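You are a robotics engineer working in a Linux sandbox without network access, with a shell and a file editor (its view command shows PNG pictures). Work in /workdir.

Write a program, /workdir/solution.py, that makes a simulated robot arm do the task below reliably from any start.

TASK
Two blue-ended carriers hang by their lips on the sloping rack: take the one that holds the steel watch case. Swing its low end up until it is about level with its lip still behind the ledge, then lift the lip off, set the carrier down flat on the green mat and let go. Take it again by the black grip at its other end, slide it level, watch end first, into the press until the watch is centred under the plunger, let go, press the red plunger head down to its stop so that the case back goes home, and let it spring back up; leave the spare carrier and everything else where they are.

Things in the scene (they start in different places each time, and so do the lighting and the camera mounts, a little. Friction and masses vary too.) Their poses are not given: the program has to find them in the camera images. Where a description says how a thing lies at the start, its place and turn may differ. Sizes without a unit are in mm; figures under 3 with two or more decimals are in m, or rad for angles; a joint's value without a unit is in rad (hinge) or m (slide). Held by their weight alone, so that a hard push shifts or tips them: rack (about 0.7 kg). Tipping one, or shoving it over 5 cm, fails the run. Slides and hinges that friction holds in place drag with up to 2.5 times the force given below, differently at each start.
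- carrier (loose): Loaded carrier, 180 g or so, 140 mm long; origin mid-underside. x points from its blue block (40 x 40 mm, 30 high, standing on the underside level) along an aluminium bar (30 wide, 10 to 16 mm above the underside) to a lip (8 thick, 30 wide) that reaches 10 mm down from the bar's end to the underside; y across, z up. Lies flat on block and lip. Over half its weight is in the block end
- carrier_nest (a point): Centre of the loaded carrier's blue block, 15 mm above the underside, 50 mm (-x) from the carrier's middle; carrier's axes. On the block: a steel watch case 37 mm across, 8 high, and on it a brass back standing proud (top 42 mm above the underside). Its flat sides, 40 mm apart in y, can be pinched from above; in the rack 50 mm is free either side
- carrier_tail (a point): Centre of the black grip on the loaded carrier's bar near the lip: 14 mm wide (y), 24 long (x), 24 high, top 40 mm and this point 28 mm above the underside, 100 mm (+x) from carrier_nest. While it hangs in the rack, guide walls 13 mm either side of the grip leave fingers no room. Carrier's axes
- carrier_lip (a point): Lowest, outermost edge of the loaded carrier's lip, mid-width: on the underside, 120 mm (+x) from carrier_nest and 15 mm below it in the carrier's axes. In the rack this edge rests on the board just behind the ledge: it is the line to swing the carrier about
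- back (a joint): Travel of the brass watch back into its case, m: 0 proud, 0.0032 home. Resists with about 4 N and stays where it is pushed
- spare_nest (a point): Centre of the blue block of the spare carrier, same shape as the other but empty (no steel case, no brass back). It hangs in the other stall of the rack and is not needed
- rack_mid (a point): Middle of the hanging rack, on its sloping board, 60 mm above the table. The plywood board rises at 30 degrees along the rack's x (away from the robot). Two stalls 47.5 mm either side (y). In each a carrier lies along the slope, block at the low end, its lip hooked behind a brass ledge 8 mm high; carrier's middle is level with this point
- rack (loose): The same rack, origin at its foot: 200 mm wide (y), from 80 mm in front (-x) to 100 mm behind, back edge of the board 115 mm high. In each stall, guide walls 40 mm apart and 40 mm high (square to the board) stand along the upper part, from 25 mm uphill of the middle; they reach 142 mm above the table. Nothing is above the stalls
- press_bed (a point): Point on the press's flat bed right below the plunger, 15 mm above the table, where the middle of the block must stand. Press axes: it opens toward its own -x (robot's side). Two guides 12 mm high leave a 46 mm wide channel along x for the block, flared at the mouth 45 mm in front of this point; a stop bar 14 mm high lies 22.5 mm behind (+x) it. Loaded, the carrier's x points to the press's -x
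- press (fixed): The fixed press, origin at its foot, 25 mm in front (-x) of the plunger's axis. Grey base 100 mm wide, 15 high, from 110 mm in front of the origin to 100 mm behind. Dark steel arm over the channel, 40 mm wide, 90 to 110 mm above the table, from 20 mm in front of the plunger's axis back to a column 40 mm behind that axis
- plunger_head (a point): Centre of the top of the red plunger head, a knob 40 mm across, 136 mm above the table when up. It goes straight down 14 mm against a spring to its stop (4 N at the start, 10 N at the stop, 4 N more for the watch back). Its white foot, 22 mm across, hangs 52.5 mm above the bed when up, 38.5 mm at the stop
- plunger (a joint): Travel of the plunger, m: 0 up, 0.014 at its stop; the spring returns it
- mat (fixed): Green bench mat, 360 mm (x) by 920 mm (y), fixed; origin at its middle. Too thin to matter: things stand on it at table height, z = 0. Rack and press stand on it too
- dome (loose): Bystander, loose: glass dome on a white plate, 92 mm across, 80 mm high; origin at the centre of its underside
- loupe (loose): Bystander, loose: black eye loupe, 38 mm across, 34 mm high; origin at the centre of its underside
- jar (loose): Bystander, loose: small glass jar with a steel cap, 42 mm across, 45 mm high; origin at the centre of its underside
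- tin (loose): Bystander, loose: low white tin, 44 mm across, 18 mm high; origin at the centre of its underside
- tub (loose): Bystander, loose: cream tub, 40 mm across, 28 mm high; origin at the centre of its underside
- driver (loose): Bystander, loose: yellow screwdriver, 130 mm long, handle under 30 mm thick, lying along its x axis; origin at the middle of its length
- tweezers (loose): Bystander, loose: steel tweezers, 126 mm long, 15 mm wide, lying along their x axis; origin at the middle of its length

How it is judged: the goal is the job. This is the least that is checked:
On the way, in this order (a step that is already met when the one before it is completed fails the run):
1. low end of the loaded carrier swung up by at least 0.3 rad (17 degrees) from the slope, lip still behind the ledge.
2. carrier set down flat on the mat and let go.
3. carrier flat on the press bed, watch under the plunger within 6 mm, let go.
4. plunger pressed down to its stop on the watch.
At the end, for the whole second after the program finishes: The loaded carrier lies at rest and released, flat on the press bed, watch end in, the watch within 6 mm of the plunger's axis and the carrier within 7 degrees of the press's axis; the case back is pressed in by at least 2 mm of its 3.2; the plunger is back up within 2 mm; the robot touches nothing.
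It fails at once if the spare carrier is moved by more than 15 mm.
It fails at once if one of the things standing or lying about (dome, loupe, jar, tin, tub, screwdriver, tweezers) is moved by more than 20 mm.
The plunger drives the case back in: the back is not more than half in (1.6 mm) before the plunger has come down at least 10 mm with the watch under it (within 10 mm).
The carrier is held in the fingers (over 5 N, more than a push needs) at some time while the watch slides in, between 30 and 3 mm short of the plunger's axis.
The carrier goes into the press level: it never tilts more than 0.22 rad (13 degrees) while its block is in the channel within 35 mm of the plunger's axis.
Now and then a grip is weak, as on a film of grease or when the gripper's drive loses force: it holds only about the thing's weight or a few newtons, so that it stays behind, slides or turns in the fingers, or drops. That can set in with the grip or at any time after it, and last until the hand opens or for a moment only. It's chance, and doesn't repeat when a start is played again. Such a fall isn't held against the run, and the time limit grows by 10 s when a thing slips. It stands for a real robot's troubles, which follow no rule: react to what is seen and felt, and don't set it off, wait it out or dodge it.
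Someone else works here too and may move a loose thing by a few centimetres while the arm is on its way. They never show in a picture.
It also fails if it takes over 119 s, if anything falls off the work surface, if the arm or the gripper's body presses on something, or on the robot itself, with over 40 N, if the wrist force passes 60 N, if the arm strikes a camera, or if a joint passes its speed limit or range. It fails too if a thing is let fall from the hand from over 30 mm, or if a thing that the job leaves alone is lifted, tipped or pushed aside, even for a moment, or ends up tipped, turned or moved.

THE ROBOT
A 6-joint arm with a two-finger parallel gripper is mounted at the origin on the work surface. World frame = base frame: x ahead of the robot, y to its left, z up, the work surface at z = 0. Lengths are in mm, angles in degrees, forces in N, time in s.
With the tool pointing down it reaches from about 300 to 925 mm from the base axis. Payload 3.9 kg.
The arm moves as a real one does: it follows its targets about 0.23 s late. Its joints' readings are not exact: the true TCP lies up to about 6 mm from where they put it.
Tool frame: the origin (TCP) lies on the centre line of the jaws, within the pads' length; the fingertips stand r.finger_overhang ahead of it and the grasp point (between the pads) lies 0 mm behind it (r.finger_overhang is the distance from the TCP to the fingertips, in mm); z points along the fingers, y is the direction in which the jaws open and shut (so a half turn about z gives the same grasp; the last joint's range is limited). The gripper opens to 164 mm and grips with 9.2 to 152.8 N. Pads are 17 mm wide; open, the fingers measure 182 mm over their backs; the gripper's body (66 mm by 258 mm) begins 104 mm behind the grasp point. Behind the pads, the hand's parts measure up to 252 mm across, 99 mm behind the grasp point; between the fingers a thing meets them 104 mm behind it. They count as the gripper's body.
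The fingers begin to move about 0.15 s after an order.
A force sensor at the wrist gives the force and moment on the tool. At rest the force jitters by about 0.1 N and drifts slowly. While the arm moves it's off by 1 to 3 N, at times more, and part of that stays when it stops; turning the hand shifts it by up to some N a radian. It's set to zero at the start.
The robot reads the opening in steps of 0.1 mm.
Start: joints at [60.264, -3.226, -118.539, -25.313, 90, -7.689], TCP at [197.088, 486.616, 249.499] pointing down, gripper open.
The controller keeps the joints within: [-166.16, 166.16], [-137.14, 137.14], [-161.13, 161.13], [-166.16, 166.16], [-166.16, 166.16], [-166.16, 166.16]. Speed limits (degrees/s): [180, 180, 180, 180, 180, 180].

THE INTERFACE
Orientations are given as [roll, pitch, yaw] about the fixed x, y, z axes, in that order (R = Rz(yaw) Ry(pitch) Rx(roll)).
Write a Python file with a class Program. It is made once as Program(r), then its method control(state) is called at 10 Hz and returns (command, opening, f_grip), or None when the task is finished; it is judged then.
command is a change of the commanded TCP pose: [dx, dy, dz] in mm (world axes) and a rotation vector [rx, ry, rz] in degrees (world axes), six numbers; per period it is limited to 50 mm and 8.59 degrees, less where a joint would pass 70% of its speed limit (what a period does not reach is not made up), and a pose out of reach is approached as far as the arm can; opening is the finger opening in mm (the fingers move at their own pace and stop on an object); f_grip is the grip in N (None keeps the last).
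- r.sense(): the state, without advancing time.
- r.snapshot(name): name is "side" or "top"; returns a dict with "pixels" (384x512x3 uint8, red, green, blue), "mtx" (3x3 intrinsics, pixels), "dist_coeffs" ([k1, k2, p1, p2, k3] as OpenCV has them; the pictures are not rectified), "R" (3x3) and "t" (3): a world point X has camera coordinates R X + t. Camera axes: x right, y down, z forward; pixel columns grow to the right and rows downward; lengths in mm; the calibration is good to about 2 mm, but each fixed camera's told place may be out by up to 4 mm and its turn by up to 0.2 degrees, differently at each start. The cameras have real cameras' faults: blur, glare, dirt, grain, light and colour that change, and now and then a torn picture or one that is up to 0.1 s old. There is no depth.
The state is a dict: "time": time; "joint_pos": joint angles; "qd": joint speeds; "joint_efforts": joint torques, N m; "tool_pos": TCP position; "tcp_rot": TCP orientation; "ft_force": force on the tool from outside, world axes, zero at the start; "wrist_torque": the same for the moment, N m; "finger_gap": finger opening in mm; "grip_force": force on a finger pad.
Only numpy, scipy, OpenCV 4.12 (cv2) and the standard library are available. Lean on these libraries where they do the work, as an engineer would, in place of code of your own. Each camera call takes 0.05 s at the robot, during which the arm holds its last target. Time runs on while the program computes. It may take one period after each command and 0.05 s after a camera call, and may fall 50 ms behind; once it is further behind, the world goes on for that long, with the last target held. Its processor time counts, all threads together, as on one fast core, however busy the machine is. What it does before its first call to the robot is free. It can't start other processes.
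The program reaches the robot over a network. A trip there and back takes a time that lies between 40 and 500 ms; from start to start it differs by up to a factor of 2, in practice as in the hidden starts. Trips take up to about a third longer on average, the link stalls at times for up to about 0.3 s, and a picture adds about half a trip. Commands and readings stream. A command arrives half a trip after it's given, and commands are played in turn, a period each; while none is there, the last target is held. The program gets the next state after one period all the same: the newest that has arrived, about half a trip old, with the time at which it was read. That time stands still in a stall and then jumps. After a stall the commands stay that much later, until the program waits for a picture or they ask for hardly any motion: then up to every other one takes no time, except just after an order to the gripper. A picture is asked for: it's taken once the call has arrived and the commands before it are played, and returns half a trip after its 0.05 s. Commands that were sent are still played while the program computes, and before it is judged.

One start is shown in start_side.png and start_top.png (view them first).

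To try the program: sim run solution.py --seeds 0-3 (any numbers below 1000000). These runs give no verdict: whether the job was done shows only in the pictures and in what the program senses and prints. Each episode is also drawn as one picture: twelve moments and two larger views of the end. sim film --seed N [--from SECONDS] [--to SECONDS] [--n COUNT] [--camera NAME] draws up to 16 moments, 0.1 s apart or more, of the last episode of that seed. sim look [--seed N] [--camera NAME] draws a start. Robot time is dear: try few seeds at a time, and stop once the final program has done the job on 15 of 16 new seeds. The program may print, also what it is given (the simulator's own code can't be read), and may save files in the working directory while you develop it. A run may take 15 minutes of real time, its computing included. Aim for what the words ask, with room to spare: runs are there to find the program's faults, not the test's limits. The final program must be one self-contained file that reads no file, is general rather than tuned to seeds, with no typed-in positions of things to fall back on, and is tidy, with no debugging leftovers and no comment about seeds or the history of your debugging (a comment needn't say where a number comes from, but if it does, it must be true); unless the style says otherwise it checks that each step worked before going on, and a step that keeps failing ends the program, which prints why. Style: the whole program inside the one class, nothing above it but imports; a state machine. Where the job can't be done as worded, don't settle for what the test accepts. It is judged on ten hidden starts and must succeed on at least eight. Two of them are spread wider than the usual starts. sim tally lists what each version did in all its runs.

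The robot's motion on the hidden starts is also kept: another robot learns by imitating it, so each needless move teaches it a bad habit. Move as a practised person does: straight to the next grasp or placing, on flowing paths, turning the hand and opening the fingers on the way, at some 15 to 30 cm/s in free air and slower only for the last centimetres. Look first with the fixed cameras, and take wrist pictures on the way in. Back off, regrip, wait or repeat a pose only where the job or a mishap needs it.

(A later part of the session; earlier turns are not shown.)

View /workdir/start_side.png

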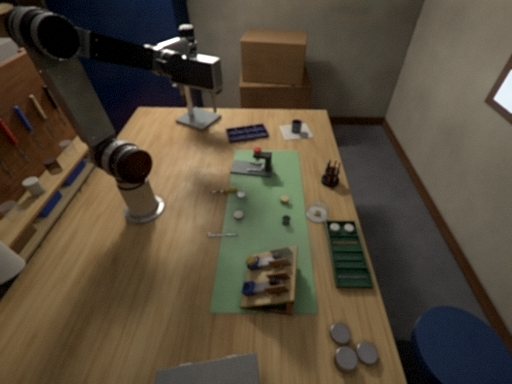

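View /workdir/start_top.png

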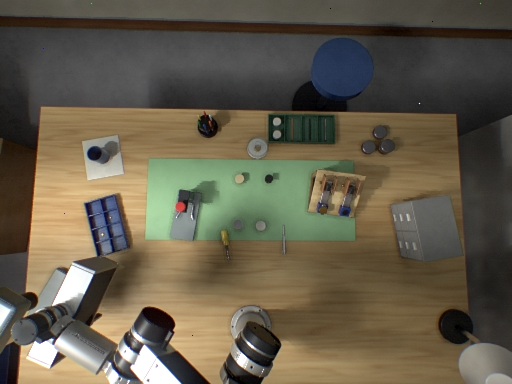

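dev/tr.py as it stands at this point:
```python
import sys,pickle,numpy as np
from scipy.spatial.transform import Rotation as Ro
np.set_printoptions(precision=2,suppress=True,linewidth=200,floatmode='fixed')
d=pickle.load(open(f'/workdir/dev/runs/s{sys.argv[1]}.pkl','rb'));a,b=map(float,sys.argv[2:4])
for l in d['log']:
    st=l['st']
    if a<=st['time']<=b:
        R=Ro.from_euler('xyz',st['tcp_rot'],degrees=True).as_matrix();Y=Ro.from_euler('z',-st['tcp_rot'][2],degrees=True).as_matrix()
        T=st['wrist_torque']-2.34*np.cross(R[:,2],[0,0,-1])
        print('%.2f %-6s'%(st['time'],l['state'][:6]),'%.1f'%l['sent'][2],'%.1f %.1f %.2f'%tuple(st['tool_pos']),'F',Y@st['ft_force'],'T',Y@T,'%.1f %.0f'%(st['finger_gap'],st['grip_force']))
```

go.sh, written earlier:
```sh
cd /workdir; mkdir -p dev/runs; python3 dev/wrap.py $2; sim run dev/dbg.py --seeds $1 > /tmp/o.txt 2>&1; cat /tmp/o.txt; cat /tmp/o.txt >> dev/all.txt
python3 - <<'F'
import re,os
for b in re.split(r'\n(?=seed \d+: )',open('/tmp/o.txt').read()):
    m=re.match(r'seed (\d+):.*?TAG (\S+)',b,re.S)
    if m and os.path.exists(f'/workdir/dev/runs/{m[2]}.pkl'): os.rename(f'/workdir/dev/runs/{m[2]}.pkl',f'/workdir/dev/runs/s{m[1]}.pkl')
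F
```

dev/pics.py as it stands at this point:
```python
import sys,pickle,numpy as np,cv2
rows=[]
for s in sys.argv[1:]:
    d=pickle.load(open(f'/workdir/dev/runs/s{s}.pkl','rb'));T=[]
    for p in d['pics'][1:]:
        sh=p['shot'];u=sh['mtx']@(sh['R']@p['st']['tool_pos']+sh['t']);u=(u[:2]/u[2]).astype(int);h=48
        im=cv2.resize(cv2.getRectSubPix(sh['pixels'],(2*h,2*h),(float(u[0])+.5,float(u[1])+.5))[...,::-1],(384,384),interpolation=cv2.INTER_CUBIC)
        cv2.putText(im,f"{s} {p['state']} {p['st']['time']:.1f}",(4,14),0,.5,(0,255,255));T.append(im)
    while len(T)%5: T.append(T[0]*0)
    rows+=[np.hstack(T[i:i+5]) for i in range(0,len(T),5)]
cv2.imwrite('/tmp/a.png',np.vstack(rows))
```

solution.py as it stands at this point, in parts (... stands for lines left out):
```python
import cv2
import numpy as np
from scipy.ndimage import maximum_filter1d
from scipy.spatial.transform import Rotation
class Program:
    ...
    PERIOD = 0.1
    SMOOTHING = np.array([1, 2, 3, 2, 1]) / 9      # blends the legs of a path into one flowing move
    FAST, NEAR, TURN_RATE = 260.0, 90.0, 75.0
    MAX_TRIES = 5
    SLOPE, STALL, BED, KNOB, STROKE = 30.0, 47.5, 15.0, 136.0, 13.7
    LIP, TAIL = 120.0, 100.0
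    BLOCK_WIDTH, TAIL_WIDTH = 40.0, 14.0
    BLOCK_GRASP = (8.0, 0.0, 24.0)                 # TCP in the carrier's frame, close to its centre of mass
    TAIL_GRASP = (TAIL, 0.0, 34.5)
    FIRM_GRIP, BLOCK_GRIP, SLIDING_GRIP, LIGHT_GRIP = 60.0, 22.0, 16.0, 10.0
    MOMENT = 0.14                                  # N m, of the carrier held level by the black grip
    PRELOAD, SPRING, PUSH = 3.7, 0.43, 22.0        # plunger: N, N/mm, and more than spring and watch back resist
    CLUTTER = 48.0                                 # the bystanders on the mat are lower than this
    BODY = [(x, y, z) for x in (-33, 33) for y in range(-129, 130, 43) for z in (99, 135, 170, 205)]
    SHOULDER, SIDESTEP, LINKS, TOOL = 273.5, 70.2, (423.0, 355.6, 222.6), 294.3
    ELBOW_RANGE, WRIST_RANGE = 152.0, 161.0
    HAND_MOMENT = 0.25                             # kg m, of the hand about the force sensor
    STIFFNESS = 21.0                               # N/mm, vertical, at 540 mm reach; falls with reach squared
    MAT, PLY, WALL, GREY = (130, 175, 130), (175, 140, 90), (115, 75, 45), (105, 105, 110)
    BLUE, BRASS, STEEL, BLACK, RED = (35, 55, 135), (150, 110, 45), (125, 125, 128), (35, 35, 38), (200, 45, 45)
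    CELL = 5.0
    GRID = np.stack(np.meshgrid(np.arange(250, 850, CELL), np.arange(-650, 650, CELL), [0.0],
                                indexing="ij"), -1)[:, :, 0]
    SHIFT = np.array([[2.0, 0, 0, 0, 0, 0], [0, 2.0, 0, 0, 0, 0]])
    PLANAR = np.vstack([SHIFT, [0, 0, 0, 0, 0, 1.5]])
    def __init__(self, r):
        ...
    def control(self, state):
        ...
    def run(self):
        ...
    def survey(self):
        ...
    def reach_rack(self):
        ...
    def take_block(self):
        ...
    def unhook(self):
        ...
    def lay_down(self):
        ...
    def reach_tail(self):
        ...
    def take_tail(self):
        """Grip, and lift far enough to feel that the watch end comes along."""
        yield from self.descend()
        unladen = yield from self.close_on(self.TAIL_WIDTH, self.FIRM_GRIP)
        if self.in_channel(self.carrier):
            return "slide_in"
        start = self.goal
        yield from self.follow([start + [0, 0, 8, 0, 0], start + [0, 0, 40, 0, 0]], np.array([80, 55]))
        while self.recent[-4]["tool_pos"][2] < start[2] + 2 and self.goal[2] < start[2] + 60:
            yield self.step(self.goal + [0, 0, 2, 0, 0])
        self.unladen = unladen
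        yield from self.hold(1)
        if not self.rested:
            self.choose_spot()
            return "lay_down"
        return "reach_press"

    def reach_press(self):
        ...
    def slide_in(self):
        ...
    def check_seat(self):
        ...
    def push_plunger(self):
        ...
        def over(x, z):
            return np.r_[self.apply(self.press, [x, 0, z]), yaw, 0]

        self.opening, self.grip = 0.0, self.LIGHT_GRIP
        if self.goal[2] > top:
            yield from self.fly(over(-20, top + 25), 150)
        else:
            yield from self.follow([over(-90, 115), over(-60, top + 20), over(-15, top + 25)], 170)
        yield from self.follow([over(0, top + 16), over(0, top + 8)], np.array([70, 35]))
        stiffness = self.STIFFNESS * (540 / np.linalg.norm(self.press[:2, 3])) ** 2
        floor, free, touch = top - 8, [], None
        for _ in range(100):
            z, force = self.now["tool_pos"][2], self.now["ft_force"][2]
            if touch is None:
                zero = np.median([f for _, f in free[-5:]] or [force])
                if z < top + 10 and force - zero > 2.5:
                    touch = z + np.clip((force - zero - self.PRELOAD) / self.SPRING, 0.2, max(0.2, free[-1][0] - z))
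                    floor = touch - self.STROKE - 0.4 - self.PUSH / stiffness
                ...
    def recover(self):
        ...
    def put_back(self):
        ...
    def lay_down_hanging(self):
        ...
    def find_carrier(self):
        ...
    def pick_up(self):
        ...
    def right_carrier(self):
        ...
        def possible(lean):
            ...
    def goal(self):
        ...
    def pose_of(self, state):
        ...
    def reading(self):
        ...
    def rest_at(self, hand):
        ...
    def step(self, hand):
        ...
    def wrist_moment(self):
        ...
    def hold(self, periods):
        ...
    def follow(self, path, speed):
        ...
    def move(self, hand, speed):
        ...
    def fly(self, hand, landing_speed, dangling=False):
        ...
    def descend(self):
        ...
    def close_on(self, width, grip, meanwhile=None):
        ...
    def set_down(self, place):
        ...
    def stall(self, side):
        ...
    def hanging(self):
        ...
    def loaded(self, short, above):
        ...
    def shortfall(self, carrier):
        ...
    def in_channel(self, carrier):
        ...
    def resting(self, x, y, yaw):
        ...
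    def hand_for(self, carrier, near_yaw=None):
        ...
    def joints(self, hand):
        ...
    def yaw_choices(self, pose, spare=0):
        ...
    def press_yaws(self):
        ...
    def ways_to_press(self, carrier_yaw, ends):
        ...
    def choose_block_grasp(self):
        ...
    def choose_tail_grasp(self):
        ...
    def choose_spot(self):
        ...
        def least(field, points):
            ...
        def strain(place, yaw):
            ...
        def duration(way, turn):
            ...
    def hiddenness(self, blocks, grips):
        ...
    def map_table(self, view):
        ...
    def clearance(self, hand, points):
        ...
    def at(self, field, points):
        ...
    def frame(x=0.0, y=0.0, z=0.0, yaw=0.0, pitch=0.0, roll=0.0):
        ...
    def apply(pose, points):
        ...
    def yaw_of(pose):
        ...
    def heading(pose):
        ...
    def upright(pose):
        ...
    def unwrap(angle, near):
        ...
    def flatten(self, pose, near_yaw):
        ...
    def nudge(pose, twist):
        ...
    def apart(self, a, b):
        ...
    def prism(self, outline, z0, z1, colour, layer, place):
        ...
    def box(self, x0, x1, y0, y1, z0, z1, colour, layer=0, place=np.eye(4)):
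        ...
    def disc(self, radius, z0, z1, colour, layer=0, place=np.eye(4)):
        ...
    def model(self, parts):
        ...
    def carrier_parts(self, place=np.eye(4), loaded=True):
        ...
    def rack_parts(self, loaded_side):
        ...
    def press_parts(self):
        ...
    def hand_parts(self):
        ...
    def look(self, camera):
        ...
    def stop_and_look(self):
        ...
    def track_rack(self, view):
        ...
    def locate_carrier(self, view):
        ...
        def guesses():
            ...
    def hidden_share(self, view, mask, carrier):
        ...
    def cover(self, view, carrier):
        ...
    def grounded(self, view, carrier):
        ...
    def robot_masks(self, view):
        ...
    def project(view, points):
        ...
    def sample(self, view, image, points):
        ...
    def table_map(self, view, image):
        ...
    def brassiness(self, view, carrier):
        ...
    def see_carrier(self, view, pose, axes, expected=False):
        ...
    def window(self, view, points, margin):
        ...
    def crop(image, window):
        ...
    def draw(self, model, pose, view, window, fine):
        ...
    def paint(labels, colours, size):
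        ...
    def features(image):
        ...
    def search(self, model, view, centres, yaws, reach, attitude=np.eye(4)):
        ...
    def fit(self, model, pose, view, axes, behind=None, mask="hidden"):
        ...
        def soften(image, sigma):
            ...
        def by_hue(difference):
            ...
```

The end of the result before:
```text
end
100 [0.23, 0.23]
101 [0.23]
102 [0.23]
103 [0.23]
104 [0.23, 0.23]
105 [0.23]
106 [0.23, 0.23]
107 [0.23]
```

```bash
cd /workdir && cat >> dev/inj.py <<'E'
    def survey(s):
        n=yield from super().survey()
        if s.tag=='-2.273': s.rack=s.nudge(s.rack,np.array([22.,-25,0,0,0,6])); print('INJECT rack')
        return n
    def choose_tail_grasp(s):
        y=super().choose_tail_grasp()
        if s.tag=='-2.273': s.grasp=s.frame(*s.TAIL_GRASP,pitch=-10)@s.frame(yaw=y-s.yaw_of(s.carrier))
        return y
E
bash dev/go.sh 1,6,7 dev/inj.py | grep -v -e TAG -e printed; sim tally | tail -2
```

```text
seed 1: ran (63.2 s, 2.79 s of it while the program computed)
  peaks (forces smoothed over 0.04 s; joint_speed as a share of its limit): {'wrist_N': 35.35, 'joint_speed': 0.55}
    0.0 reach_rack [197.6 483.5 248.5  67.8  -0. ]
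    5.1 take_block [ 402.8 -274.1   99.5   13.   -25. ]
    8.5 unhook [ 449.5 -268.7   60.4   13.   -24.7]
    10.4 lay_down [ 419.4 -274.3  163.4   13.3    5. ]
    INJECT drop 11.3333
    11.9 s, lay_down: the grip has weakened
    11.9 recover [473.6  47.9 102.   86.2   5. ]
    13.2 find_carrier [478.1  73.1  88.8  90.9   4.9]
    14.9 right_carrier [451.8 160.4 199.   20.4   0.4]
    25.1 find_carrier [437.1  -6.1  80.2 103.3 -19.8]
    27.1 pick_up [373.3 299.1 198.9  38.7   0.1]
    34.5 lay_down_hanging [388.9 -18.   60.7  11.1  10. ]
    41.0 reach_tail [469.8 208.   24.9  91.1  10. ]
    42.5 take_tail [468.8 296.6  64.9  91.1   0. ]
    47.0 reach_press [467.1 302.6  88.7  91.9   0. ]
    50.4 slide_in [328.1 419.8  66.  177.    0. ]
    54.1 check_seat [393.6 413.5  48.7 177.    0. ]
    55.4 push_plunger [394.2 413.3  71.9 177.    0. ]
    Done: the case back is pressed home.
    61.3 done [494.4 405.3 182.  177.    0. ]
    PEAK {'reach_rack': 2, 'take_block': 1, 'unhook': 7, 'lay_down': 3, 'recover': 2, 'find_carrier': 2, 'right_carrier': 6, 'pick_up': 6, 'lay_down_hanging': 7, 'reach_tail': 21, 'take_tail': 5, 'reach_press': 3, 'slide_in': 8, 'check_seat': 8, 'push_plunger': 35, 'done': 7}
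    WM [16, 15, 15, 14, 14, 14, 14, 14, 13, 14, 14, 14, 14, 13, 13, 13, 13, 14, 14, 14, 14, 13, 12, 13, 13, 14, 14]
seed 6: ran (59.58 s, 1.91 s of it while the program computed)
  peaks (forces smoothed over 0.04 s; joint_speed as a share of its limit): {'wrist_N': 35.31, 'joint_speed': 0.44}
    0.0 reach_rack [198.9 484.7 247.6  67.2  -0.2]
    2.9 take_block [408.7 325.1  99.4 -13.9 -30. ]
    6.0 unhook [450.1 315.9  60.4 -13.9 -29.7]
    7.9 lay_down [420.1 322.3 163.4 -14.1   0. ]
    12.9 reach_tail [ 538.1 -137.8   22.7 -103.9    0. ]
    14.4 take_tail [ 516.7 -228.2   64.5 -103.9    0. ]
    18.6 reach_press [ 515.6 -227.6   86.5 -104.7    0. ]
    21.7 slide_in [ 432.2 -324.4   66.  -192.2    0. ]
    INJECT drop 22.075
    23.4 s, slide_in: the carrier has slipped in the fingers
    23.4 recover [ 497.4 -336.6   54.  -192.2    0. ]
    24.7 find_carrier [ 500.8 -337.3   55.7 -192.2    0. ]
    28.0 reach_tail [478.5  37.4 200.    4.5   0. ]
    32.4 take_tail [ 429.4 -317.9   67.2  -13.3   -8.5]
    36.4 s, take_tail: the weight of the watch end is not felt
    36.4 recover [ 432.2 -321.9   85.1  -13.3   -8.5]
    37.5 put_back [ 432.2 -321.9   86.9  -13.3   -8.5]
    40.2 reach_tail [ 431.6 -321.7   37.9  -13.3   -8.5]
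    41.1 take_tail [ 427.7 -322.5   67.   -13.3   -8.5]
    45.1 reach_press [ 429.6 -325.    87.2  -13.2   -8.1]
    47.3 slide_in [ 435.2 -324.    66.   -12.2    0. ]
    50.9 check_seat [ 499.  -338.1   48.9  -12.2    0. ]
    52.0 push_plunger [ 499.6 -338.2   72.1  -12.2    0. ]
    Done: the case back is pressed home.
    57.7 done [ 597.9 -358.4  182.   -12.2    0. ]
    PEAK {'reach_rack': 2, 'take_block': 1, 'unhook': 7, 'lay_down': 10, 'reach_tail': 23, 'take_tail': 6, 'reach_press': 3, 'slide_in': 11, 'recover': 3, 'find_carrier': 2, 'put_back': 18, 'check_seat': 13, 'push_plunger': 35, 'done': 6}
    WM [17, 17, 16, 16, 15, 15, 15, 14, 14, 14, 13, 13, 12, 12, 13, 12, 13, 13, 13, 13, 13, 13, 13, 21, 23, 21, 20, 19, 18, 18, 17, 17, 16, 15, 14, 14]
seed 7: ran (42.53 s, 0.65 s of it while the program computed)
  peaks (forces smoothed over 0.04 s; joint_speed as a share of its limit): {'wrist_N': 40.03, 'joint_speed': 0.45}
    INJECT rack
    0.0 reach_rack [197.8 483.6 248.5  67.1   0.2]
    The rack has been moved.
    7.0 take_block [ 444.  -285.3   99.3 -187.4   25. ]
    9.7 unhook [ 482.1 -289.6   60.4 -187.4   24.7]
    INJECT none 9.6833
    11.7 lay_down [ 451.8 -283.5  162.7 -186.7   -5. ]
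    14.8 reach_tail [519.6  18.   24.9 -87.4  -5. ]
    16.3 take_tail [517.5 107.2  64.5 -87.4  10. ]
    19.8 s, take_tail: the weight of the watch end is not felt
    19.8 recover [518.7 107.2  80.3 -87.4  10. ]
    20.9 put_back [518.7 107.2  82.1 -87.4  10. ]
    23.6 reach_tail [518.7 107.2  35.  -87.4  10. ]
    24.5 take_tail [519.  108.1  64.5 -87.4  10. ]
    28.1 reach_press [517.5 108.6  84.  -86.6  10. ]
    31.0 slide_in [359.8 267.9  66.   11.6  10. ]
    34.6 check_seat [423.1 281.2  48.9  11.6  10. ]
    35.5 push_plunger [423.7 281.3  72.1  11.6   9.4]
    Done: the case back is pressed home.
    40.8 done [522.  301.7 182.   11.6   0. ]
    PEAK {'reach_rack': 3, 'take_block': 2, 'unhook': 6, 'lay_down': 19, 'reach_tail': 18, 'take_tail': 4, 'recover': 2, 'put_back': 8, 'reach_press': 3, 'slide_in': 9, 'check_seat': 11, 'push_plunger': 40, 'done': 3}
    WM [8, 8, 9, 10, 10, 11, 11, 12, 12, 11, 11, 11, 11, 12, 12, 13, 14, 14, 14, 15, 15, 15, 15, 16]
seed 1 drawn, picture: /workdir/pics/film_44_1.png
seed 6 drawn, picture: /workdir/pics/film_44_6.png
seed 7 drawn, picture: /workdir/pics/film_44_7.png
3 run
version 10, dev/dbg.py: 3 runs, on seeds 1,6-7; peak wrist force 40 N, highest fall 79 mm, largest shift of a thing to be left alone 27 mm
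The program as it stands hasn't run.
```

```bash
cd /workdir && python3 dev/tr.py 6 34 37.5; echo; python3 dev/tr.py 7 17.5 20.5; echo; python3 dev/tr.py 7 31 36; echo;  python3 dev/tr.py 7 37.5 41
```

View /workdir/pics/film_44_1.png

```text
34.00 take_t 37.8 433.6 -317.7 68.25 F [ 0.18 -0.23  0.62] T [-0.03 -0.02  0.02] 50.0 0
34.10 take_t 37.3 433.6 -318.1 67.44 F [ 0.52 -0.55  0.68] T [-0.05 -0.03  0.03] 50.0 0
34.20 take_t 37.3 433.6 -318.8 65.30 F [ 0.45 -0.95  0.41] T [-0.03 -0.04  0.02] 50.0 0
34.28 take_t 37.3 433.7 -319.6 62.30 F [ 0.87 -0.26 -0.30] T [-0.03 -0.04  0.03] 50.0 0
34.29 take_t 37.3 433.7 -319.7 61.93 F [ 0.69 -0.42 -0.11] T [-0.05 -0.03  0.02] 50.0 0
34.39 take_t 37.3 434.2 -320.6 56.96 F [ 0.65 -0.01  0.44] T [-0.05 -0.03  0.03] 50.0 0
34.62 take_t 37.3 435.2 -321.9 45.26 F [ 0.14 -0.29 -0.13] T [-0.03 -0.03  0.01] 50.0 0
34.73 take_t 37.3 435.5 -322.2 41.53 F [ 0.00 -0.42 -0.04] T [-0.05 -0.01  0.00] 50.0 0
34.80 take_t 37.3 435.7 -322.3 39.94 F [ 0.09 -0.77 -0.53] T [-0.05 -0.01  0.01] 50.0 0
34.89 take_t 37.3 435.9 -322.2 38.78 F [ 0.02 -0.46 -0.28] T [-0.05 -0.01  0.01] 50.0 0
34.98 take_t 37.3 436.1 -322.1 38.28 F [ 0.07 -0.55 -0.15] T [-0.03 -0.02  0.01] 43.0 0
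35.08 take_t 37.3 436.2 -322.0 38.01 F [ 0.03 -0.69  0.11] T [-0.05 -0.02  0.01] 29.0 0
35.20 take_t 38.2 436.3 -321.9 37.87 F [-0.09 -2.57  0.39] T [-0.46  0.00 -0.18] 13.6 60
35.30 take_t 40.5 436.3 -321.9 37.87 F [-0.52 -0.61  0.92] T [-0.07  0.11  0.00] 13.6 60
35.41 take_t 44.9 436.4 -321.9 37.82 F [ 0.04 -0.66  0.49] T [-0.09 -0.03 -0.03] 13.6 59
35.52 take_t 50.2 436.4 -321.9 37.87 F [-0.15 -0.69  0.92] T [-0.09 -0.00 -0.00] 13.6 59
35.62 take_t 55.8 436.4 -321.9 37.81 F [-0.07 -0.76  1.17] T [-0.09 -0.03 -0.01] 13.6 59
35.66 take_t 61.2 436.4 -321.9 37.81 F [-0.22 -0.77  1.30] T [-0.09 -0.02 -0.01] 13.6 59
35.73 take_t 66.6 436.4 -321.9 37.82 F [-0.14 -0.76  1.45] T [-0.10 -0.02 -0.01] 13.6 59
35.83 take_t 71.6 436.4 -321.9 37.81 F [ 0.07 -0.59  1.46] T [-0.06 -0.08 -0.01] 13.6 59
35.97 take_t 75.8 436.3 -321.8 37.83 F [ 0.84 -0.83 -0.15] T [-0.12 -0.20 -0.01] 13.6 59
36.12 take_t 78.9 436.0 -321.5 39.77 F [ 0.23 -0.35 -0.81] T [-0.03 -0.04  0.01] 13.6 59
36.21 take_t 81.3 436.1 -321.7 43.01 F [ 0.79 -0.40 -0.46] T [-0.02 -0.04  0.01] 13.6 59
36.31 take_t 83.3 436.0 -321.7 47.41 F [-0.26 -0.81 -2.83] T [-0.04  0.28  0.01] 13.6 60
36.35 recove 85.1 435.9 -321.7 49.38 F [ 0.51 -0.78 -3.08] T [-0.03  0.28  0.03] 13.6 60
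36.40 recove 86.4 436.0 -321.7 52.03 F [ 0.40 -0.78 -2.99] T [-0.04  0.23  0.04] 13.6 60
36.62 recove 87.1 436.2 -322.0 63.73 F [ 0.36 -0.53 -2.31] T [-0.04  0.23  0.01] 13.6 60
36.69 recove 87.3 436.2 -322.0 67.57 F [ 0.66 -0.70 -2.27] T [-0.03  0.22  0.03] 13.6 60
36.79 recove 87.3 436.2 -322.1 72.21 F [-0.03 -0.60 -1.93] T [-0.04  0.24  0.01] 13.6 60
36.88 recove 87.3 436.3 -322.1 75.41 F [ 0.35 -0.40 -2.37] T [-0.02  0.22  0.03] 13.6 60
36.98 recove 87.3 436.2 -322.0 77.81 F [ 0.09 -0.67 -2.20] T [-0.04  0.24  0.02] 13.6 60
37.12 recove 87.3 436.2 -322.0 80.73 F [ 0.19 -1.09 -2.34] T [-0.03  0.24  0.02] 13.6 60
37.21 recove 87.3 436.2 -322.0 82.56 F [ 0.26 -0.35 -2.46] T [-0.04  0.25  0.02] 13.6 60
37.31 recove 87.3 436.2 -322.0 84.41 F [ 0.32 -0.84 -2.64] T [-0.03  0.24  0.02] 13.6 60
37.42 recove 87.3 436.2 -322.0 86.04 F [ 0.50 -1.26 -2.57] T [-0.06  0.25  0.03] 13.6 60

17.50 take_t 37.2 518.1 113.5 65.79 F [ 0.83 -0.67 -0.45] T [-0.02 -0.06 -0.00] 50.0 0
17.60 take_t 35.1 518.6 113.6 64.87 F [ 0.74 -0.79  0.15] T [-0.02 -0.05 -0.01] 50.0 0
17.71 take_t 34.5 519.6 113.6 62.20 F [ 1.01 -0.25  0.34] T [ 0.01 -0.05 -0.01] 50.0 0
17.81 take_t 34.5 519.6 113.6 57.14 F [ 0.29 -0.60 -0.45] T [-0.01 -0.04 -0.01] 50.0 0
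17.91 take_t 34.5 519.5 113.6 51.09 F [-0.31 -0.53  0.09] T [-0.01 -0.04 -0.00] 50.0 0
18.00 take_t 34.5 519.4 113.6 45.64 F [0.67 0.03 0.42] T [-0.00 -0.06 -0.01] 50.0 0
18.09 take_t 34.5 519.3 113.6 41.39 F [ 0.23 -0.61 -0.64] T [-0.00 -0.06 -0.01] 50.0 0
18.18 take_t 34.5 519.3 113.6 38.55 F [ 0.52 -0.63 -0.50] T [-0.02 -0.06 -0.01] 50.0 0
18.31 take_t 34.5 519.4 113.5 36.34 F [ 0.89 -0.67 -0.22] T [-0.00 -0.06 -0.01] 50.0 0
18.38 take_t 34.5 519.4 113.6 35.79 F [ 0.46 -0.80 -0.07] T [ 0.00 -0.07 -0.01] 45.8 0
18.48 take_t 34.5 519.4 113.6 35.37 F [ 0.67 -0.84 -0.02] T [-0.02 -0.06  0.01] 32.6 0
18.60 take_t 34.5 519.4 113.6 35.19 F [ 0.76 -0.44 -0.06] T [ 0.02 -0.06 -0.01] 14.3 0
18.70 take_t 35.4 519.4 113.6 35.16 F [ 0.58 -1.61  1.68] T [-0.17  0.02  0.00] 13.7 60
18.79 take_t 37.7 519.5 113.6 35.17 F [ 0.60 -1.62  2.30] T [-0.20  0.06 -0.00] 13.7 60
18.91 take_t 42.1 519.5 113.5 35.17 F [ 0.73 -1.83  3.12] T [-0.23  0.08 -0.01] 13.7 60
19.00 take_t 47.4 519.5 113.6 35.16 F [ 0.74 -2.00  3.67] T [-0.29  0.10  0.02] 13.7 60
19.09 take_t 53.1 519.5 113.6 35.16 F [ 0.68 -1.87  4.21] T [-0.29  0.12  0.01] 13.7 60
19.18 take_t 58.4 519.5 113.6 35.18 F [ 0.80 -1.94  4.39] T [-0.31  0.11  0.03] 13.7 60
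19.28 take_t 63.8 519.4 113.6 35.19 F [ 1.24 -0.19  0.78] T [ 0.20 -0.10 -0.03] 13.7 60
19.32 take_t 68.8 519.1 113.6 35.18 F [ 0.96 -0.28 -1.00] T [ 0.12 -0.09  0.00] 13.7 60
19.50 take_t 73.0 517.7 113.6 38.72 F [ 0.49 -1.36 -3.63] T [-0.05  0.01 -0.00] 13.7 60
19.61 take_t 76.1 518.4 113.6 43.88 F [ 0.33 -0.63 -2.70] T [-0.01  0.01 -0.02] 13.7 60
19.71 take_t 78.5 518.9 113.6 48.89 F [ 0.72 -0.37 -2.24] T [ 0.01  0.02 -0.01] 13.7 60
19.79 recove 80.3 519.1 113.6 52.79 F [ 0.84 -0.85 -2.71] T [-0.01  0.01 -0.01] 13.7 60
19.88 recove 81.6 519.2 113.6 57.33 F [-0.02 -0.21 -2.44] T [-0.01  0.01 -0.01] 13.7 60
20.01 recove 82.3 519.3 113.6 63.69 F [ 0.69 -0.99 -2.16] T [-0.01  0.02 -0.01] 13.7 60
20.08 recove 82.5 519.4 113.5 67.31 F [ 0.28 -0.59 -1.70] T [ 0.00  0.02 -0.02] 13.7 60
20.18 recove 82.5 519.4 113.6 71.20 F [ 0.23  0.02 -1.62] T [-0.00  0.01  0.00] 13.7 60
20.22 recove 82.5 519.4 113.6 72.76 F [-0.50 -0.09 -1.96] T [ 0.00  0.02 -0.01] 13.7 60
20.40 recove 82.5 519.4 113.6 78.03 F [ 0.23 -0.70 -2.45] T [-0.01  0.01 -0.01] 13.7 60
20.49 recove 82.5 519.3 113.6 79.83 F [ 0.54 -0.79 -1.86] T [-0.01  0.01 -0.00] 13.7 60

31.04 slide_ 66.0 359.6 273.6 67.06 F [-0.18 -0.23 -2.44] T [-0.02  0.03 -0.00] 13.7 60
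31.14 slide_ 64.6 359.7 273.7 67.03 F [-0.17 -0.28 -2.34] T [-0.02  0.04  0.00] 13.7 60
31.18 slide_ 61.9 359.7 273.7 67.04 F [-0.21 -0.38 -2.36] T [-0.01  0.03 -0.01] 13.7 60
31.32 slide_ 58.6 359.7 273.7 66.98 F [-0.19 -0.43 -2.32] T [-0.03  0.05 -0.00] 13.7 60
31.39 slide_ 55.9 359.7 273.7 66.97 F [-0.18 -0.35 -2.32] T [-0.03  0.04  0.00] 13.7 60
31.49 slide_ 54.5 359.8 273.7 66.99 F [-0.19 -0.36 -2.39] T [-0.02  0.05 -0.01] 13.7 60
31.62 slide_ 54.0 359.8 273.7 66.83 F [-0.34 -0.50 -2.16] T [-0.03  0.06 -0.00] 13.7 60
31.67 slide_ 54.0 359.9 273.8 66.59 F [-0.38 -0.36 -2.06] T [-0.02  0.05  0.01] 13.7 60
31.84 slide_ 54.0 360.9 274.2 64.29 F [-0.36  0.21 -2.21] T [0.03 0.04 0.01] 13.9 16
31.86 slide_ 54.0 361.0 274.2 63.90 F [-0.47 -0.30 -2.19] T [-0.04  0.05  0.00] 13.9 16
31.96 slide_ 54.0 362.1 274.7 61.31 F [-0.30 -0.07 -2.37] T [-0.02  0.06 -0.01] 13.9 16
32.11 slide_ 54.0 365.8 275.4 57.61 F [-0.85 -0.23 -1.79] T [-0.02  0.06  0.01] 13.9 16
32.22 slide_ 54.0 369.6 276.1 55.89 F [-0.60 -0.38 -2.36] T [-0.02  0.06  0.00] 13.9 16
32.30 slide_ 54.0 373.3 276.9 55.25 F [-0.45  0.26 -2.61] T [-0.02  0.07 -0.00] 13.9 16
32.40 slide_ 54.0 378.2 277.9 55.06 F [ 0.01 -0.85 -2.14] T [-0.02  0.03  0.01] 13.9 16
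32.51 slide_ 54.0 383.2 278.9 54.79 F [-0.64  0.19 -2.08] T [-0.01  0.03 -0.00] 13.9 16
32.63 slide_ 53.9 389.3 280.0 54.67 F [-0.43 -0.33 -1.24] T [-0.01  0.02  0.00] 13.9 16
32.73 slide_ 53.7 394.1 281.0 54.63 F [-0.23 -0.50 -1.45] T [-0.01 -0.00  0.00] 13.9 16
32.83 slide_ 53.2 398.5 281.9 54.62 F [-0.40 -0.75 -2.03] T [-0.01 -0.01  0.00] 13.9 16
32.92 slide_ 52.4 403.1 282.9 54.57 F [-0.44 -0.36 -1.22] T [-0.01  0.00 -0.00] 13.9 16
33.01 slide_ 51.5 406.8 283.7 54.55 F [-0.32 -0.02 -1.15] T [ 0.00 -0.01  0.00] 13.9 16
33.13 slide_ 50.7 412.1 284.7 54.53 F [-0.80 -0.59 -0.68] T [ 0.00 -0.01  0.01] 13.9 10
33.24 slide_ 50.1 416.1 285.5 54.51 F [-0.09 -0.48 -0.79] T [-0.00 -0.02 -0.00] 13.9 10
33.33 slide_ 49.7 418.5 286.0 54.42 F [ 0.22 -0.62 -0.76] T [ 0.00 -0.03 -0.00] 13.9 10
33.37 slide_ 49.4 419.5 286.2 54.32 F [ 0.28 -0.76 -0.63] T [ 0.00 -0.04 -0.01] 13.9 10
33.50 slide_ 49.2 421.8 286.7 53.90 F [-0.05 -0.66  0.37] T [ 0.02 -0.05  0.00] 13.9 10
33.62 slide_ 49.0 422.4 286.7 52.82 F [-0.80 -0.51 -0.14] T [ 0.01 -0.02  0.01] 13.9 10
33.73 slide_ 48.8 422.8 286.8 52.08 F [-0.64 -0.69  0.07] T [ 0.01 -0.03 -0.00] 13.9 10
33.83 slide_ 48.6 423.2 287.0 51.50 F [-0.58 -0.57  0.37] T [ 0.01 -0.03 -0.01] 13.9 10
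33.93 slide_ 48.4 423.5 287.1 51.00 F [-0.59 -0.65  0.09] T [ 0.00 -0.03 -0.00] 13.9 10
34.03 slide_ 48.2 423.8 287.2 50.71 F [-0.68 -0.83  0.19] T [-0.00 -0.01  0.01] 13.9 10
34.14 slide_ 48.0 423.9 287.3 50.43 F [-0.61 -0.67  0.58] T [ 0.01 -0.05  0.00] 13.9 10
34.24 slide_ 47.8 423.8 287.2 50.08 F [ 0.05 -0.51  0.43] T [ 0.04 -0.23 -0.01] 13.9 10
34.27 slide_ 47.6 423.7 287.2 49.98 F [ 0.14 -0.43  0.42] T [ 0.05 -0.23 -0.00] 13.9 10
34.44 slide_ 47.6 423.9 287.3 49.92 F [-1.57 -0.84  7.49] T [-0.03  0.62  0.02] 13.9 10
34.54 slide_ 47.6 424.1 287.3 49.86 F [-1.91 -0.93  9.35] T [-0.00  0.80  0.01] 13.9 10
34.62 check_ 48.9 424.3 287.4 49.88 F [-2.05 -0.78 10.83] T [-0.01  0.92  0.01] 13.9 10
35.32 check_ 52.9 423.3 287.0 48.09 F [-0.24 -0.78 -0.06] T [-0.03 -0.02 -0.01] 35.9 0
35.39 check_ 60.9 423.3 287.0 48.05 F [-0.21 -0.86 -0.04] T [-0.04 -0.01 -0.01] 36.0 0
35.49 push_p 72.1 423.2 286.9 48.03 F [-0.20 -0.84 -0.05] T [-0.04 -0.02 -0.01] 36.0 0
35.55 push_p 85.5 423.2 286.9 48.03 F [-0.24 -0.86  0.01] T [-0.02 -0.02  0.01] 36.0 0
35.73 push_p 100.2 423.1 286.9 47.95 F [-0.33 -0.65  0.17] T [-0.03 -0.03  0.00] 36.0 0
35.83 push_p 115.6 422.5 286.5 48.12 F [-0.23 -0.39 -0.75] T [-0.04 -0.04 -0.01] 36.0 0
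35.93 push_p 131.0 421.9 286.3 50.80 F [-0.68 -0.41 -0.71] T [-0.03 -0.01  0.01] 36.0 0
36.00 push_p 145.3 422.3 286.5 54.53 F [-0.54 -0.14 -1.88] T [-0.02 -0.04 -0.01] 36.0 0

37.52 push_p 149.0 520.0 307.1 159.84 F [ 0.07 -0.05 -0.51] T [-0.03 -0.04  0.01] 0.5 0
37.64 push_p 148.0 521.6 307.5 157.18 F [-0.33 -0.30 -0.44] T [-0.03 -0.01  0.00] 0.5 0
37.72 push_p 147.0 522.5 307.8 156.28 F [ 0.58 -0.30 -0.18] T [-0.02 -0.05 -0.00] 0.5 0
37.83 push_p 146.0 522.7 307.8 154.70 F [ 0.01 -0.41 -0.32] T [-0.02 -0.00  0.00] 0.5 0
37.94 push_p 145.0 522.5 307.7 153.05 F [-0.26 -0.63 -0.12] T [-0.02 -0.01  0.00] 0.5 0
38.04 push_p 144.0 522.4 307.6 151.83 F [-0.33 -0.64  0.13] T [-0.03 -0.01 -0.01] 0.5 0
38.12 push_p 143.0 522.4 307.6 150.92 F [ 0.06 -0.20 -0.06] T [-0.01 -0.01  0.01] 0.5 0
38.20 push_p 142.0 522.3 307.6 150.11 F [-0.21 -0.23  0.03] T [-0.01  0.00 -0.00] 0.5 0
38.33 push_p 140.9 522.4 307.6 148.93 F [-2.57 -0.69  3.62] T [-0.12  0.63  0.01] 0.5 2
38.41 push_p 139.7 522.4 307.6 148.18 F [-2.49 -0.80  4.07] T [-0.13  0.62  0.02] 0.5 2
38.52 push_p 138.3 522.4 307.6 146.98 F [-2.39 -0.90  4.45] T [-0.13  0.62  0.01] 0.5 2
38.61 push_p 136.8 522.4 307.6 146.15 F [-2.32 -0.85  4.60] T [-0.11  0.63 -0.00] 0.5 2
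38.74 push_p 135.4 522.4 307.6 144.79 F [-2.05 -1.26  5.52] T [-0.12  0.64 -0.00] 0.5 3
38.83 push_p 134.4 522.4 307.6 143.87 F [-2.42 -0.92  6.06] T [-0.14  0.73  0.00] 0.5 3
38.92 push_p 133.8 522.4 307.6 142.99 F [-2.86 -0.70  6.08] T [-0.14  0.82  0.02] 0.5 3
39.02 push_p 133.6 522.4 307.6 142.00 F [-3.22 -1.03  6.60] T [-0.17  0.91  0.01] 0.5 3
39.13 push_p 133.5 522.4 307.6 140.66 F [-3.53 -0.67  7.35] T [-0.19  1.03  0.02] 0.5 4
39.23 push_p 133.5 522.4 307.6 139.33 F [-4.29 -1.34  7.91] T [-0.21  1.16  0.02] 0.5 4
39.34 push_p 133.4 522.5 307.7 138.09 F [-8.16 -1.95 13.12] T [-0.41  2.19  0.03] 0.5 6
39.44 push_p 133.4 522.5 307.7 136.94 F [-8.48 -2.10 13.59] T [-0.43  2.33  0.03] 0.5 7
39.53 push_p 133.3 522.5 307.7 136.05 F [-8.72 -2.08 13.69] T [-0.43  2.37  0.03] 0.5 7
39.62 push_p 133.3 522.6 307.7 135.65 F [-14.54  -3.47  21.74] T [-0.79  3.93  0.03] 0.5 11
39.74 push_p 133.8 522.7 307.8 135.64 F [-18.33  -4.39  26.70] T [-1.07  5.03  0.03] 0.5 13
39.84 push_p 135.6 522.7 307.8 135.61 F [-19.90  -4.78  28.63] T [-1.18  5.48  0.01] 0.5 14
39.94 push_p 139.0 522.8 307.8 135.63 F [-21.12  -4.98  30.01] T [-1.24  5.79  0.01] 0.5 15
40.00 push_p 144.0 522.8 307.8 135.62 F [-21.62  -5.14  30.68] T [-1.28  5.93  0.02] 0.5 15
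40.13 push_p 150.7 522.8 307.8 135.61 F [-22.66  -5.40  31.97] T [-1.36  6.22  0.01] 0.5 16
40.23 push_p 159.3 522.8 307.8 135.65 F [-23.06  -5.40  32.64] T [-1.38  6.35  0.01] 0.5 16
40.34 push_p 168.6 522.8 307.8 135.64 F [-23.06  -5.54  32.75] T [-1.38  6.35  0.02] 0.5 16
40.43 push_p 176.4 522.6 307.7 135.63 F [-13.09  -3.37  23.06] T [-0.70  3.48  0.03] 0.5 11
40.53 push_p 180.6 522.4 307.6 136.49 F [-0.55 -0.51  8.34] T [ 0.04  0.10 -0.00] 0.5 4
40.63 push_p 182.0 522.3 307.6 139.37 F [ 0.07 -0.11  7.04] T [ 0.11 -0.22 -0.00] 0.5 4
40.74 push_p 182.0 522.2 307.6 144.39 F [1.93 0.21 4.71] T [ 0.16 -0.63 -0.01] 0.5 3
40.82 done   182.0 522.1 307.5 149.00 F [2.80 0.70 2.49] T [ 0.16 -0.72 -0.01] 0.5 1
```

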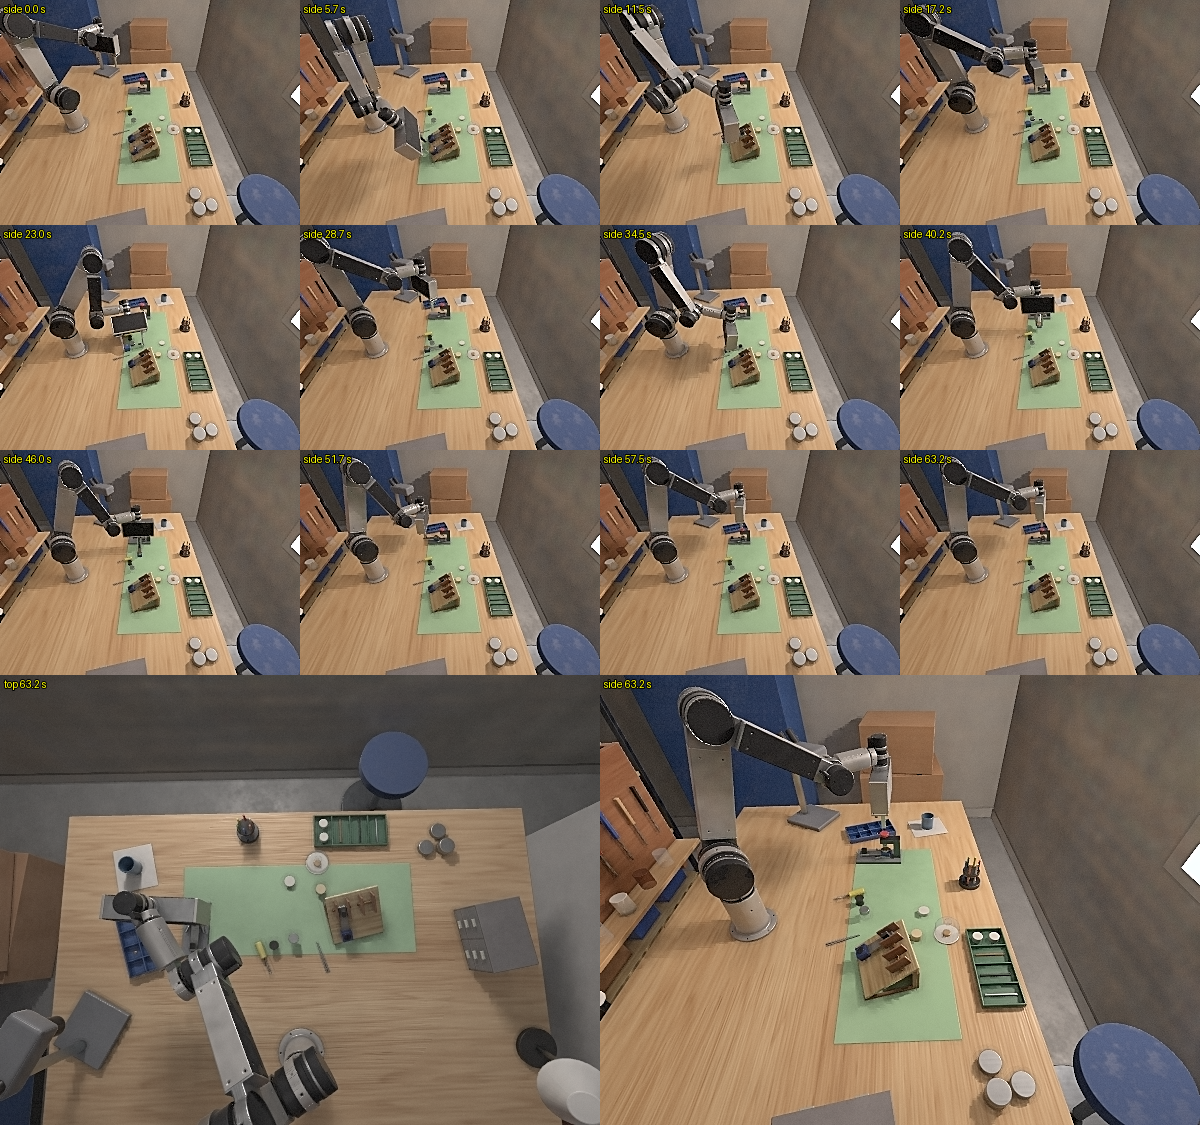

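```bash
cd /workdir && python3 - <<'E'
import pickle,cv2,numpy as np
d=pickle.load(open('dev/runs/s1.pkl','rb'));T=[]
for p in d['pics'][:8]:
    im=cv2.resize(p['shot']['pixels'][150:260,160:320,::-1],None,fx=3,fy=3,interpolation=cv2.INTER_CUBIC)
    cv2.putText(im,f"{p['state']} {p['st']['time']:.1f}",(4,14),0,.5,(0,255,255));T.append(im)
cv2.imwrite('/tmp/a.png',np.vstack([np.hstack(T[:4]),np.hstack(T[4:])]))
E
```

View /tmp/a.png

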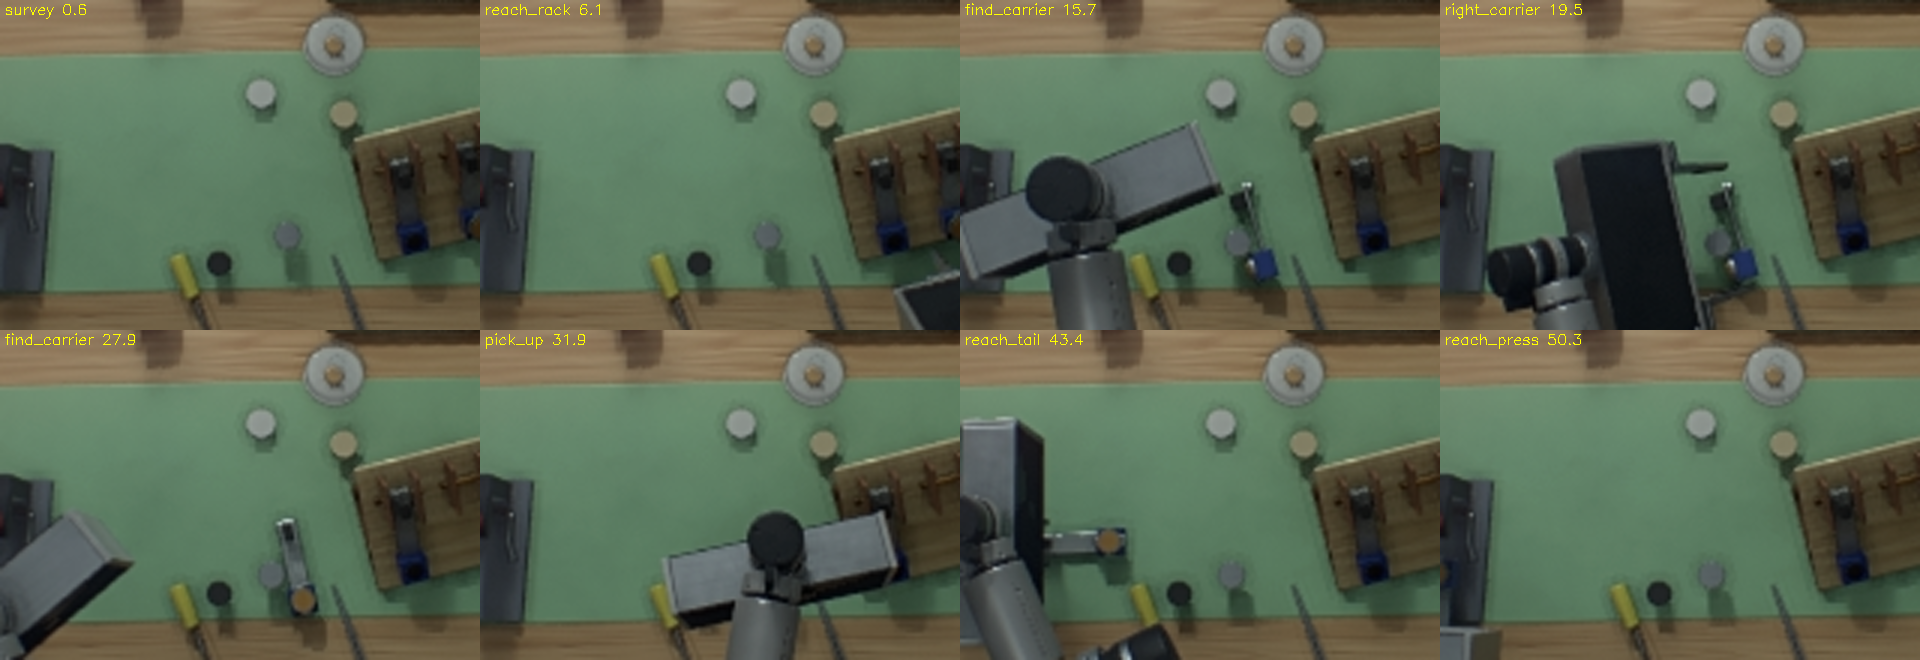

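```bash
cd /workdir && python3 - <<'E'
s=open('solution.py').read()
def rep(a,b,n=1):
    global s
    assert s.count(a)==n,(a,s.count(a))
    s=s.replace(a,b)
rep('''        self.unladen = unladen
        yield from self.hold(1)
''','''        self.unladen = unladen if abs(start[4]) < 2 else None       # MOMENT holds for an upright hand only
        yield from self.hold(1)
''')
rep("touch - self.STROKE - 0.4 - self.PUSH / stiffness","touch - self.STROKE - self.PUSH / stiffness")
open('solution.py','w').write(s)
E
awk 'length>120' solution.py; sim run solution.py --seeds 200-203; sim tally | tail -2
```

```text
seed 200: ran (32.22 s, 0.48 s of it while the program computed)
  peaks (forces smoothed over 0.04 s; joint_speed as a share of its limit): {'wrist_N': 32.38, 'joint_speed': 0.35}
  printed:
    Done: the case back is pressed home.
seed 201: ran (31.91 s, 0.51 s of it while the program computed)
  peaks (forces smoothed over 0.04 s; joint_speed as a share of its limit): {'wrist_N': 32.96, 'joint_speed': 0.48}
  printed:
    Done: the case back is pressed home.
seed 202: ran (31.47 s, 0.53 s of it while the program computed)
  peaks (forces smoothed over 0.04 s; joint_speed as a share of its limit): {'wrist_N': 32.95, 'joint_speed': 0.45}
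  printed:
    Done: the case back is pressed home.
seed 203: ran (32.8 s, 0.46 s of it while the program computed)
  peaks (forces smoothed over 0.04 s; joint_speed as a share of its limit): {'wrist_N': 34.43, 'joint_speed': 0.42}
  printed:
    Done: the case back is pressed home.
seed 200 drawn, picture: /workdir/pics/film_48_200.png
seed 201 drawn, picture: /workdir/pics/film_48_201.png
seed 202 drawn, picture: /workdir/pics/film_48_202.png
seed 203 drawn, picture: /workdir/pics/film_48_203.png
4 run
version 10, dev/dbg.py: 3 runs, on seeds 1,6-7; peak wrist force 40 N, highest fall 79 mm, largest shift of a thing to be left alone 27 mm
version 11, solution.py as it stands: 4 runs, on seeds 200-203; peak wrist force 34 N, highest fall 0 mm, largest shift of a thing to be left alone 0 mm
```

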